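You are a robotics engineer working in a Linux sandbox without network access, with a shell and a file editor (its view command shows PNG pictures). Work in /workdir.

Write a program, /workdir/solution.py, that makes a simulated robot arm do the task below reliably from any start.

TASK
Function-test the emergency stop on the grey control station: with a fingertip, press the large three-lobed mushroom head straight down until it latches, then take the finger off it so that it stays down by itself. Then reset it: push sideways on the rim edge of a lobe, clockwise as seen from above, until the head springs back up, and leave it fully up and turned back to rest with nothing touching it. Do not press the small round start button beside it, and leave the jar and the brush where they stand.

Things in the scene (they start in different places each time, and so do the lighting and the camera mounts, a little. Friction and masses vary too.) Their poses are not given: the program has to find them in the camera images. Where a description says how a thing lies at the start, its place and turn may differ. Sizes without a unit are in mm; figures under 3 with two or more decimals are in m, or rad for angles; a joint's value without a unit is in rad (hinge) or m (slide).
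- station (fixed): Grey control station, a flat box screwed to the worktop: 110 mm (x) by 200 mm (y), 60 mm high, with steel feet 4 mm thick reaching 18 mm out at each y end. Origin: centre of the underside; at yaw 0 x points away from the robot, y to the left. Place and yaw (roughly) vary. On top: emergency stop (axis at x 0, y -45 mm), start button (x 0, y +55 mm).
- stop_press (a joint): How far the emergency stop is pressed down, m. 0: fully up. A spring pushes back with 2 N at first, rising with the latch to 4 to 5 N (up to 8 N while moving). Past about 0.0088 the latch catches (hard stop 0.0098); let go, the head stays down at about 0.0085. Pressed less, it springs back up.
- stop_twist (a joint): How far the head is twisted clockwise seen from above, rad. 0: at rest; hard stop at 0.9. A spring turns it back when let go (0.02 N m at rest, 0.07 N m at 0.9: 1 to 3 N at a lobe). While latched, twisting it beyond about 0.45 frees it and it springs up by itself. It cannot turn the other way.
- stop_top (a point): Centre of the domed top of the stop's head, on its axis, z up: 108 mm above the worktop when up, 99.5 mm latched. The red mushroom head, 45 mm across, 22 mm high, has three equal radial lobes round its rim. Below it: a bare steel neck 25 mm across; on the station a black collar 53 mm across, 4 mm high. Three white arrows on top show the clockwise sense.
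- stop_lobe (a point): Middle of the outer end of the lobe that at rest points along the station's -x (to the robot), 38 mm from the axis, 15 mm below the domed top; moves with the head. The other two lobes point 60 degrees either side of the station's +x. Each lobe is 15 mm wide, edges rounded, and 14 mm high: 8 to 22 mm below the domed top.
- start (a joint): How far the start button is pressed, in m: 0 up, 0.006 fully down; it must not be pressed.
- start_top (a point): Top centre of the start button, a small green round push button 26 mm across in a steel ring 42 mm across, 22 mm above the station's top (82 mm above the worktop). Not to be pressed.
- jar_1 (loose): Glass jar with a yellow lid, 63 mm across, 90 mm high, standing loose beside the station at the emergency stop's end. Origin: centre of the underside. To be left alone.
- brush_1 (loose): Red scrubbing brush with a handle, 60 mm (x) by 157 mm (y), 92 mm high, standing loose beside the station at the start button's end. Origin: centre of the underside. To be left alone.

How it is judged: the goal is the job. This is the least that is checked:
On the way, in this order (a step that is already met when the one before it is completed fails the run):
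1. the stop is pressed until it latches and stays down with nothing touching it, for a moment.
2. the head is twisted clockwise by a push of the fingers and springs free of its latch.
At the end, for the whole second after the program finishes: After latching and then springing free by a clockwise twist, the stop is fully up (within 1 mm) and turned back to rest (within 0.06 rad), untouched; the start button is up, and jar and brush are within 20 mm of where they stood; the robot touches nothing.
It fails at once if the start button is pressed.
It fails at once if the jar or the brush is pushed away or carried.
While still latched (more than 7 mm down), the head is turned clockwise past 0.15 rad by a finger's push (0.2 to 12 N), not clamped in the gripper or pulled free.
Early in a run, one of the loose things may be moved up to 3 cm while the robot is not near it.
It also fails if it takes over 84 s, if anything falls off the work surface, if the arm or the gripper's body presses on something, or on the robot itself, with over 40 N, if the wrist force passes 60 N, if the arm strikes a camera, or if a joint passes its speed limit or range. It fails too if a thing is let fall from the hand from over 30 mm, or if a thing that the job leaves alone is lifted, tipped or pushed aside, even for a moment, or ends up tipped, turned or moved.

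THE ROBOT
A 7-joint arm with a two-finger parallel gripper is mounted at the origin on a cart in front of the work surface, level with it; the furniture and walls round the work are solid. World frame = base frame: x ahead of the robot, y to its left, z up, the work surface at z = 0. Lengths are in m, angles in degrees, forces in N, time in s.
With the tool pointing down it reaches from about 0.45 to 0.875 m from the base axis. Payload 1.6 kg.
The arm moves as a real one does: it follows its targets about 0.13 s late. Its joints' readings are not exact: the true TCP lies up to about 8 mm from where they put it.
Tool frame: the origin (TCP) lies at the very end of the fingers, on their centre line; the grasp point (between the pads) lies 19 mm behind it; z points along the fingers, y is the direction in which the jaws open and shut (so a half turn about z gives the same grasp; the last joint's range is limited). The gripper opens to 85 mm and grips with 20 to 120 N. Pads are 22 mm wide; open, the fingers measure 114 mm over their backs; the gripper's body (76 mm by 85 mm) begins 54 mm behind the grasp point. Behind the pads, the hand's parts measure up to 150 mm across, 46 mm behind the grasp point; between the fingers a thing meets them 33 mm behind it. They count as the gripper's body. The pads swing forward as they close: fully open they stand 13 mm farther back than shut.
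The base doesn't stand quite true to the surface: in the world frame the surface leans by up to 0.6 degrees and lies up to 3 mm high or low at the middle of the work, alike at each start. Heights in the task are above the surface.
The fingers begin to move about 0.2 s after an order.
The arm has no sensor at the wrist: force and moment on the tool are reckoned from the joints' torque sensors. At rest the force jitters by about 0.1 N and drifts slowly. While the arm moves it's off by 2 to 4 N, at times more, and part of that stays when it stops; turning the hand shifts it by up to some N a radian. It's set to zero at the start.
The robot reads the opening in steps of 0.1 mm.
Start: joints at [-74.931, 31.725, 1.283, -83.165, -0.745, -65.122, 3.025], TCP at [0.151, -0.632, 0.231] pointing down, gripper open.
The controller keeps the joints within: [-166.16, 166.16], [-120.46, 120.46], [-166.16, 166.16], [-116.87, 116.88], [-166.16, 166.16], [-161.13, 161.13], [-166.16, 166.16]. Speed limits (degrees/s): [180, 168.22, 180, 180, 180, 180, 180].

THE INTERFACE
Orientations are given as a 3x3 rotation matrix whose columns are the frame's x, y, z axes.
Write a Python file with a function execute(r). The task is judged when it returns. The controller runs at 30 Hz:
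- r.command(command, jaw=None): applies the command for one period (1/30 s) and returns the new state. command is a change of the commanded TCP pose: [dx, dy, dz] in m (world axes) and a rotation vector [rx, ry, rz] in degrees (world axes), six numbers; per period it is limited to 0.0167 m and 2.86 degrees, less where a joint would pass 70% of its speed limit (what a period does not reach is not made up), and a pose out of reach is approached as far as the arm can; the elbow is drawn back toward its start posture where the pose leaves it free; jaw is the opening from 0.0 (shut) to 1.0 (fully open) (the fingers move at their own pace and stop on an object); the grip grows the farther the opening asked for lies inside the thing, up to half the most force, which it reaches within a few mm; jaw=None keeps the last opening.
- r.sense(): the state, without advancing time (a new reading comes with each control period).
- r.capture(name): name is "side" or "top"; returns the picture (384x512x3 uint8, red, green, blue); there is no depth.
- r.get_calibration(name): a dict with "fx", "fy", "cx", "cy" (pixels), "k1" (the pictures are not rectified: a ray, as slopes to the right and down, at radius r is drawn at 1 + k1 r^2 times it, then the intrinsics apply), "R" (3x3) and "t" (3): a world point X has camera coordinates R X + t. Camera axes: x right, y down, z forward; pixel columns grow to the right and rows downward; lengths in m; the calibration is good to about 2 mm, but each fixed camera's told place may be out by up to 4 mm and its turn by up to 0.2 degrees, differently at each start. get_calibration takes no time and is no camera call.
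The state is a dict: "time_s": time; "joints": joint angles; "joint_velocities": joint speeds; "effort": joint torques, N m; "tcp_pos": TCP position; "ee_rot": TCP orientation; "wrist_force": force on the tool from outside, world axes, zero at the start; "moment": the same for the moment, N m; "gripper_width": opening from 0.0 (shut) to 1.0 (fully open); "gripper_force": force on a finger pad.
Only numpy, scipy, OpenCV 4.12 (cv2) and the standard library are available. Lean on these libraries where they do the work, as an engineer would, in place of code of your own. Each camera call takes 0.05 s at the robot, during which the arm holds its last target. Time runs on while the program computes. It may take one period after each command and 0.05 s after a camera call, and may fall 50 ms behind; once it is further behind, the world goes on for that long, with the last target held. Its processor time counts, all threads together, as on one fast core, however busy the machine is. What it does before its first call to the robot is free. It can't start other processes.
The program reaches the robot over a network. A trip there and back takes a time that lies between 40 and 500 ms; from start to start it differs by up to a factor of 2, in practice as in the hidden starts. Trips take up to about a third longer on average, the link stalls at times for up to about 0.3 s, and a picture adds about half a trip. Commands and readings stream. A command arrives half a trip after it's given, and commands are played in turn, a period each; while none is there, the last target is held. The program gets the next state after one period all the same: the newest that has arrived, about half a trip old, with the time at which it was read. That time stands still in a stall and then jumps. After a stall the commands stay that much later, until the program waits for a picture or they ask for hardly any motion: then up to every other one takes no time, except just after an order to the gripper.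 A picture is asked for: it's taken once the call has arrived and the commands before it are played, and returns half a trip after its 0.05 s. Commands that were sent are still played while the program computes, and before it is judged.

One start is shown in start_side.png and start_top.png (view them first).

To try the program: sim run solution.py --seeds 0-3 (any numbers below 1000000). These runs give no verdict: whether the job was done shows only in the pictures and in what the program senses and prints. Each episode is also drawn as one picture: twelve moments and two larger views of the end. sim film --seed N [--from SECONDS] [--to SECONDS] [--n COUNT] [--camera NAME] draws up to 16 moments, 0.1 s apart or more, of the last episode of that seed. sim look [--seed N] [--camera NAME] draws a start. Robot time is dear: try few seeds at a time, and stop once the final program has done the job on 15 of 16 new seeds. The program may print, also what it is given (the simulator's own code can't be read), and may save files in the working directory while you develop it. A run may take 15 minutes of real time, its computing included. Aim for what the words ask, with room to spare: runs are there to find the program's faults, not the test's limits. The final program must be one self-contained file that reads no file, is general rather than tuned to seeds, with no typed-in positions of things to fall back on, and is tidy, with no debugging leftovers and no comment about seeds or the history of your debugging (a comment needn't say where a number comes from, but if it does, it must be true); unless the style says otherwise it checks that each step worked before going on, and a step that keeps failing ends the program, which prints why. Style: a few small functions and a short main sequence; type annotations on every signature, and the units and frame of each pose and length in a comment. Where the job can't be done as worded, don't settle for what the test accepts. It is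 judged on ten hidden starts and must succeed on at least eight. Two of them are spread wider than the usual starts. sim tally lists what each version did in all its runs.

View /workdir/start_side.png

View /workdir/start_top.png

```bash
cd /workdir; ls -la; sim --help; nproc; python3 -c "import matplotlib; print(1)"
```

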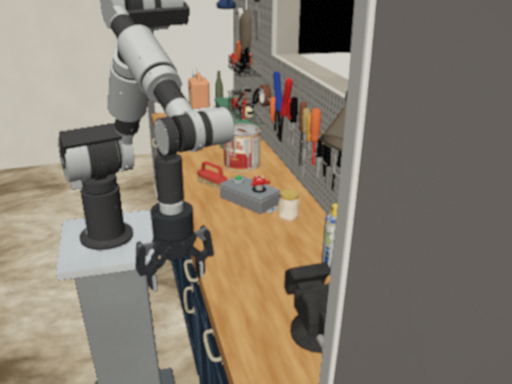

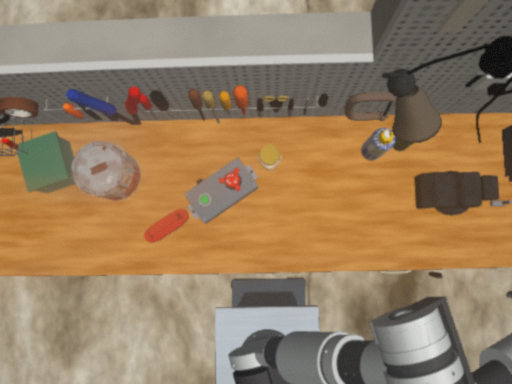

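```text
total 536
drwxr-xr-x  3 agent agent   4096 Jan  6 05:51 .
drwxr-xr-x 23 root  root    4096 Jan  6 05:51 ..
drwxr-xr-x  2 agent agent   4096 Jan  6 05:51 pics
-rw-r--r--  1 agent agent 252094 Jan  1  1970 start_side.png
-rw-r--r--  1 agent agent 279930 Jan  1  1970 start_top.png
usage: sim [-h] {run,look,film,tally} ...

positional arguments:
  {run,look,film,tally}

options:
  -h, --help            show this help message and exit
4
Traceback (most recent call last):
  File "<string>", line 1, in <module>
    import matplotlib; print(1)
    ^^^^^^^^^^^^^^^^^
ModuleNotFoundError: No module named 'matplotlib'
```

```bash
cd /workdir; for c in run look film tally; do sim $c --help; done; ls pics; python3 -V; python3 -c "import scipy;print(scipy.__version__)"
```

```bash
cd /workdir; python3 -c "
import cv2
a=cv2.imread('start_top.png')[130:260,130:300];b=cv2.imread('start_side.png')[130:260,170:340]
import numpy as np
cv2.imwrite('z.png',cv2.resize(np.hstack([a,b]),None,fx=5,fy=5,interpolation=cv2.INTER_CUBIC))"
```

View /workdir/z.png

```text
usage: sim run [-h] [--seeds SEEDS] [--film] program

positional arguments:
  program

options:
  -h, --help     show this help message and exit
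  --seeds SEEDS
  --film
usage: sim look [-h] [--seed SEED] [--camera CAMERA]

options:
  -h, --help       show this help message and exit
  --seed SEED
  --camera CAMERA
usage: sim film [-h] [--seed SEED] [--from START] [--to STOP] [--n N]
                [--camera CAMERA]

options:
  -h, --help       show this help message and exit
  --seed SEED
  --from START
  --to STOP
  --n N
  --camera CAMERA
usage: sim tally [-h] [program]

positional arguments:
  program

options:
  -h, --help  show this help message and exit
Python 3.13.15
1.16.1
```

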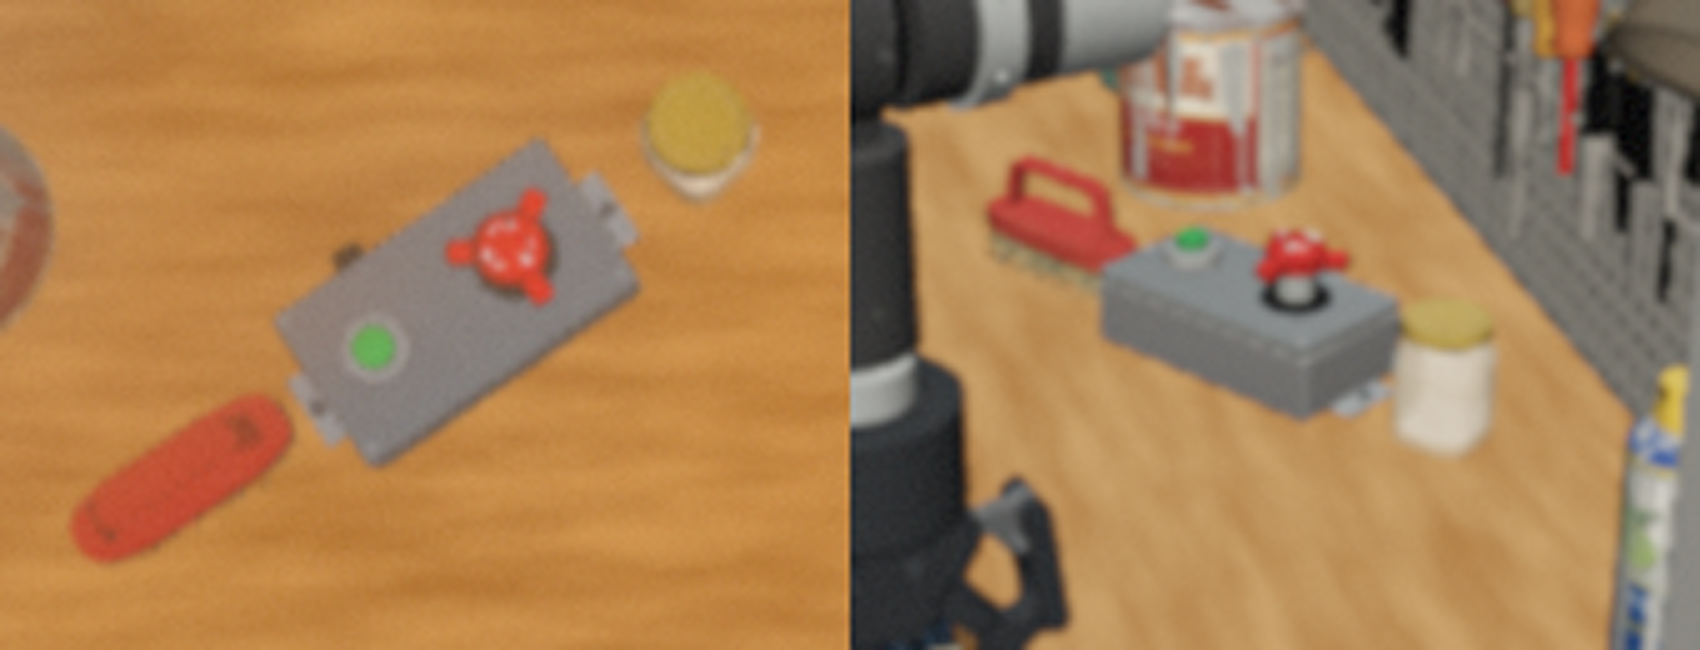

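```bash
cd /workdir; mkdir -p d; cat > grab.py <<'E'
import numpy as np, pickle, os, time
def execute(r):
    s=r.sense()
    d={n:(r.capture(n),r.get_calibration(n)) for n in('top','side')}
    print(s, r.sense()['time_s']); print(d['top'][1],d['side'][1])
    pickle.dump(d,open('d/g_%d.pkl'%(time.time_ns()),'wb'))
E
sim run grab.py --seeds 0-3; ls d pics; sim look --seed 5
```

```text
seed 0: ran (2.34 s)
  peaks (forces smoothed over 0.04 s; joint_speed as a share of its limit): {'wrist_N': 0.02, 'joint_speed': 0.0}
  printed:
    {'time_s': 0.0, 'joints': array([-74.93145574,  31.72556998,   1.28745585, -83.1669809 ,
            -0.74048272, -65.12114581,   3.0256329 ]), 'joint_velocities': array([-0.06781413, -0.02435909, -0.05759806,  0.01109855,  0.02357527,
            0.09743305, -0.00492396]), 'effort': array([-9.45204174e-02, -4.56412983e+01, -1.60910703e+00,  1.42781171e+01,
           -5.29481742e-01, -1.48473856e-02,  2.24197212e-02]), 'tcp_pos': array([ 0.1512869 , -0.63213539,  0.23124285]), 'ee_rot': array([[ 2.32762560e-01, -9.72533592e-01,  6.10493684e-05],
           [-9.72533589e-01, -2.32762552e-01,  1.15822324e-04],
           [-9.84310942e-05, -8.63316620e-05, -9.99999991e-01]]), 'wrist_force': array([0., 0., 0.]), 'moment': array([-0.00295682, -0.00191258, -0.00444753]), 'gripper_force': 0.0, 'gripper_width': 0.9998360655737705} 0.8833
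    {'fx': 450.0317720705492, 'fy': 450.0317720705492, 'cx': 260.27444268862575, 'cy': 196.08046649886143, 'k1': -0.052715304669199596, 'R': array([[ 0.00407016, -0.99999102, -0.00118378],
           [-0.99220675, -0.00389105, -0.12454165],
           [ 0.12453592,  0.00168146, -0.99221367]]), 't': array([0.00813363, 0.51654982, 1.33896485])} {'fx': 484.15242333102685, 'fy': 484.15242333102685, 'cx': 257.0859810098498, 'cy': 200.30439909030062, 'k1': -0.126952952344645, 'R': array([[ 0.95185823, -0.30585073, -0.02052395],
           [-0.15135213, -0.41069788, -0.89912167],
           [ 0.26656788,  0.85894271, -0.43721732]]), 't': array([-0.47222737,  0.15031333,  1.50604693])}
seed 1: ran (2.07 s)
  peaks (forces smoothed over 0.04 s; joint_speed as a share of its limit): {'wrist_N': 0.02, 'joint_speed': 0.0}
  printed:
    {'time_s': 0.0, 'joints': array([-74.93119148,  31.72581216,   1.28708731, -83.16724394,
            -0.74040807, -65.12044684,   3.02511058]), 'joint_velocities': array([-5.82565616e-02, -8.62901313e-05,  6.70989555e-02,  6.76406451e-02,
            3.17795515e-02,  4.78218163e-02,  1.38010595e-02]), 'effort': array([-9.12516898e-02, -4.56169759e+01, -1.59741435e+00,  1.43070702e+01,
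           -5.07815623e-01, -5.50586554e-03,  2.20388972e-02]), 'tcp_pos': array([ 0.15128683, -0.63213627,  0.23123865]), 'ee_rot': array([[ 2.32770109e-01, -9.72531785e-01,  5.99998280e-05],
           [-9.72531782e-01, -2.32770101e-01,  1.12070203e-04],
           [-9.50256685e-05, -8.44383330e-05, -9.99999992e-01]]), 'wrist_force': array([0., 0., 0.]), 'moment': array([ 0.00438887, -0.01004152,  0.00297089]), 'gripper_force': 0.0, 'gripper_width': 0.9998360655737705} 0.6667
    {'fx': 450.0317720705492, 'fy': 450.0317720705492, 'cx': 260.27444268862575, 'cy': 196.08046649886143, 'k1': -0.052715304669199596, 'R': array([[-0.01930154, -0.99981002,  0.00271607],
           [-0.99481081,  0.01893346, -0.09996483],
           [ 0.09989441, -0.00463145, -0.99498726]]), 't': array([-6.01676858e-04,  4.85199344e-01,  1.34820156e+00])} {'fx': 484.15242333102685, 'fy': 484.15242333102685, 'cx': 257.0859810098498, 'cy': 200.30439909030062, 'k1': -0.126952952344645, 'R': array([[ 0.95604349, -0.29305628, -0.00994338],
           [-0.14384395, -0.43917563, -0.88681096],
           [ 0.25551863,  0.84926014, -0.46202537]]), 't': array([-0.47823135,  0.1260887 ,  1.51473966])}
seed 2: ran (2.62 s)
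  peaks (forces smoothed over 0.04 s; joint_speed as a share of its limit): {'wrist_N': 0.02, 'joint_speed': 0.0}
  printed:
    {'time_s': 0.0, 'joints': array([-74.93083579,  31.72582121,   1.28725727, -83.16700554,
            -0.74069557, -65.12023483,   3.02528669]), 'joint_velocities': array([ 0.03828793,  0.02599119,  0.03569969, -0.03655027,  0.02371118,
            0.0144726 , -0.00640246]), 'effort': array([-9.49592034e-02, -4.56393011e+01, -1.63376616e+00,  1.42778518e+01,
           -5.22818351e-01, -1.31966564e-02, -3.88884044e-03]), 'tcp_pos': array([ 0.15129202, -0.63213865,  0.23124018]), 'ee_rot': array([[ 2.32777616e-01, -9.72529988e-01,  5.93063864e-05],
           [-9.72529986e-01, -2.32777609e-01,  1.03793305e-04],
           [-8.71369033e-05, -8.18379974e-05, -9.99999993e-01]]), 'wrist_force': array([0., 0., 0.]), 'moment': array([ 0.00110532,  0.00576653, -0.00314067]), 'gripper_force': 0.0, 'gripper_width': 0.9998360655737705} 1.1167
    {'fx': 450.0317720705492, 'fy': 450.0317720705492, 'cx': 260.27444268862575, 'cy': 196.08046649886143, 'k1': -0.052715304669199596, 'R': array([[-0.02894957, -0.99953918, -0.0091292 ],
           [-0.99235505,  0.02983527, -0.11975521],
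           [ 0.11997239,  0.00559255, -0.99276148]]), 't': array([0.01236327, 0.49990903, 1.36646984])} {'fx': 484.15242333102685, 'fy': 484.15242333102685, 'cx': 257.0859810098498, 'cy': 200.30439909030062, 'k1': -0.126952952344645, 'R': array([[ 0.95526436, -0.29523439, -0.01751156],
           [-0.14316623, -0.40979616, -0.9008721 ],
           [ 0.25879226,  0.86307807, -0.43373126]]), 't': array([-0.48130935,  0.17097671,  1.51251159])}
seed 3: ran (2.34 s)
  peaks (forces smoothed over 0.04 s; joint_speed as a share of its limit): {'wrist_N': 0.02, 'joint_speed': 0.0}
  printed:
    {'time_s': 0.0, 'joints': array([-74.93109209,  31.72577366,   1.28699333, -83.16703557,
            -0.7400524 , -65.12058608,   3.02537002]), 'joint_velocities': array([ 0.0041714 ,  0.03889058, -0.01636701, -0.02133262, -0.007954  ,
           -0.04155741, -0.01492579]), 'effort': array([-7.02655896e-02, -4.56289146e+01, -1.62106768e+00,  1.42556393e+01,
           -5.23450690e-01,  9.20696708e-04,  2.71150939e-02]), 'tcp_pos': array([ 0.15128888, -0.63213652,  0.23124029]), 'ee_rot': array([[ 2.32763454e-01, -9.72533377e-01,  6.50649497e-05],
           [-9.72533375e-01, -2.32763446e-01,  1.11631890e-04],
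           [-9.34209975e-05, -8.92616595e-05, -9.99999992e-01]]), 'wrist_force': array([0., 0., 0.]), 'moment': array([-0.00292098, -0.00406069, -0.0062095 ]), 'gripper_force': 0.0, 'gripper_width': 0.9998360655737705} 0.8833
    {'fx': 450.0317720705492, 'fy': 450.0317720705492, 'cx': 260.27444268862575, 'cy': 196.08046649886143, 'k1': -0.052715304669199596, 'R': array([[-0.01252789, -0.99988641, -0.00837925],
           [-0.99413457,  0.0133552 , -0.10732235],
           [ 0.10742207,  0.00698558, -0.99418897]]), 't': array([0.00545671, 0.49762072, 1.36638627])} {'fx': 484.15242333102685, 'fy': 484.15242333102685, 'cx': 257.0859810098498, 'cy': 200.30439909030062, 'k1': -0.126952952344645, 'R': array([[ 0.95727861, -0.28805723,  0.02531196],
           [-0.10701865, -0.43424051, -0.89441724],
           [ 0.26863483,  0.85349764, -0.44651664]]), 't': array([-0.48537073,  0.12164995,  1.5158772 ])}
4 run
d:
g_1799214707909010748.pkl
g_1799214708072042796.pkl
g_1799214708166517144.pkl
g_1799214708558810795.pkl

pics:
picture: /workdir/pics/look_1.png
```

```bash
cd /workdir; for s in 6 7 8 9 10 11 12 13; do sim look --seed $s --camera top; done; ls pics; python3 -c "
import cv2,glob,pickle,numpy as np
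ds=[pickle.load(open(f,'rb')) for f in sorted(glob.glob('d/g_*'))]
cv2.imwrite('z.png',np.vstack([np.hstack([d[n][0][...,::-1] for d in ds]) for n in ('top','side')]))
for d in ds:
  for n in d: print(n,-d[n][1]['R'].T@d[n][1]['t'])
print(cv2.imread('pics/look_1.png').shape)
"
```

View /workdir/z.png

View /workdir/pics/look_1.png

```text
picture: /workdir/pics/look_2.png
picture: /workdir/pics/look_3.png
picture: /workdir/pics/look_4.png
picture: /workdir/pics/look_5.png
picture: /workdir/pics/look_6.png
picture: /workdir/pics/look_7.png
picture: /workdir/pics/look_8.png
picture: /workdir/pics/look_9.png
look_1.png
look_2.png
look_3.png
look_4.png
look_5.png
look_6.png
look_7.png
look_8.png
look_9.png
top [ 0.34799214 -0.00354394  1.38994789]
side [ 0.08830285 -1.37118162  0.80690976]
top [0.34574189 0.00789206 1.39288083]
side [ 0.07078003 -1.37630575  0.7839278 ]
top [ 0.34799029 -0.01073474  1.41189771]
side [ 0.07043642 -1.38078682  0.79795589]
top [ 0.33250651 -0.0101994   1.41655819]
side [ 0.09282947 -1.37744906  0.80162323]
(384, 512, 3)
```

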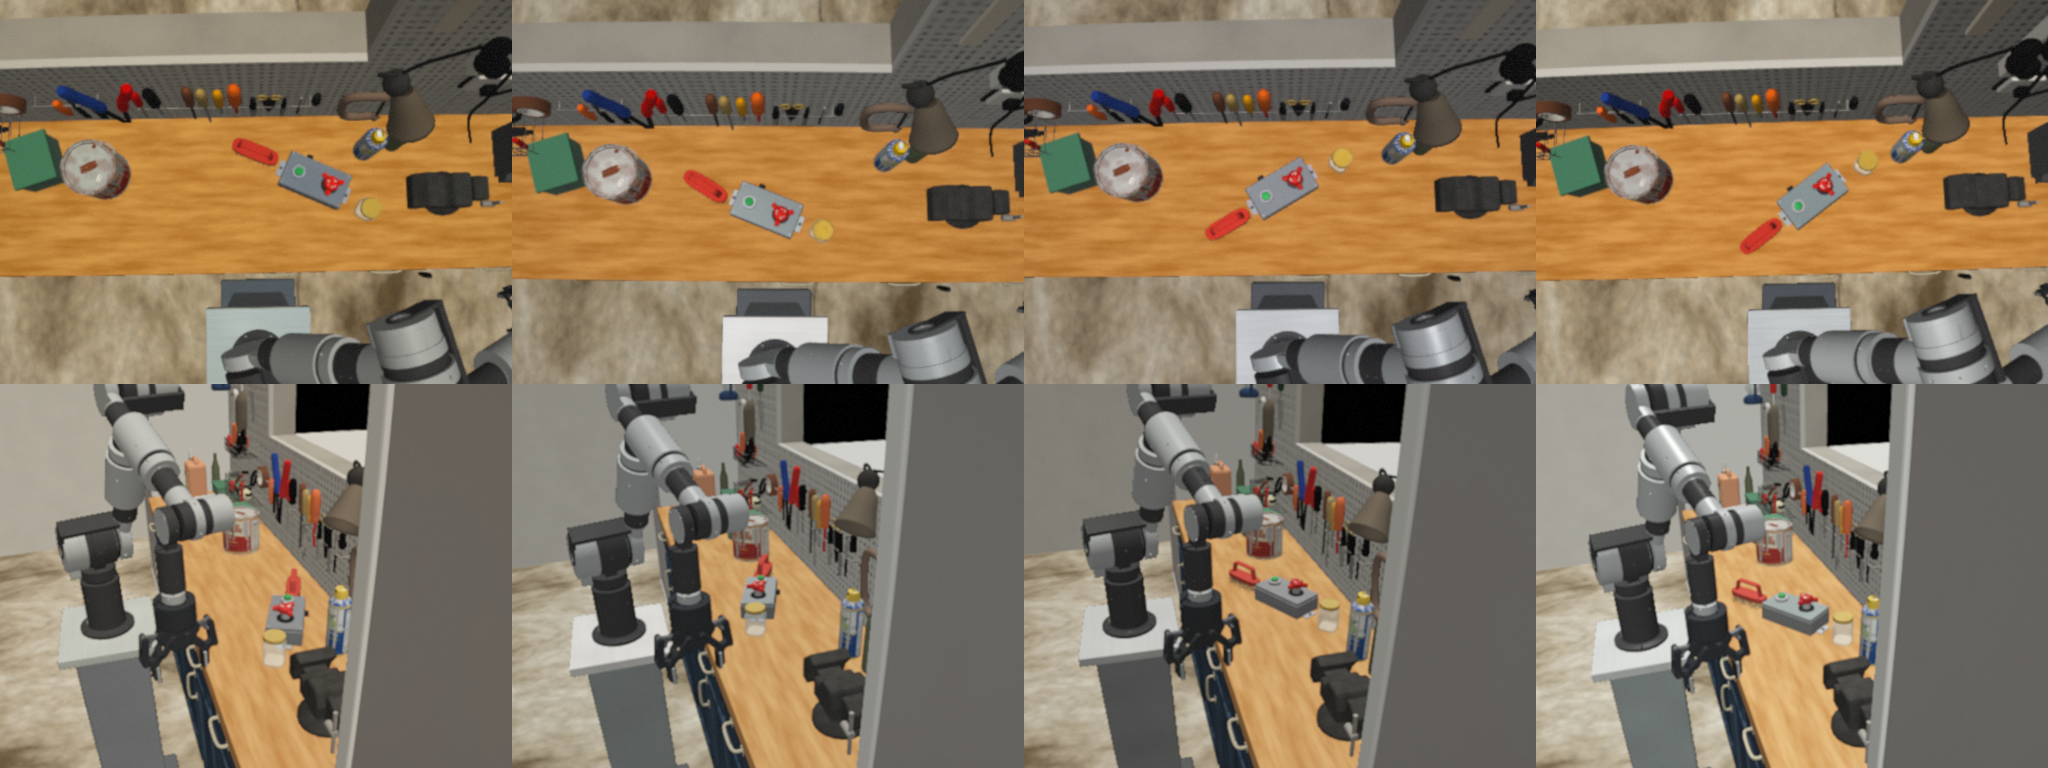

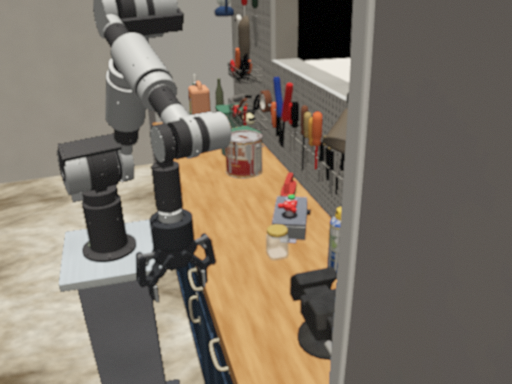

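```bash
cd /workdir; python3 -c "
import cv2,numpy as np
ims=[cv2.imread('pics/look_%d.png'%i) for i in range(2,10)]
cv2.imwrite('z.png',np.vstack([np.hstack(ims[:4]),np.hstack(ims[4:])]))"
```

View /workdir/z.png

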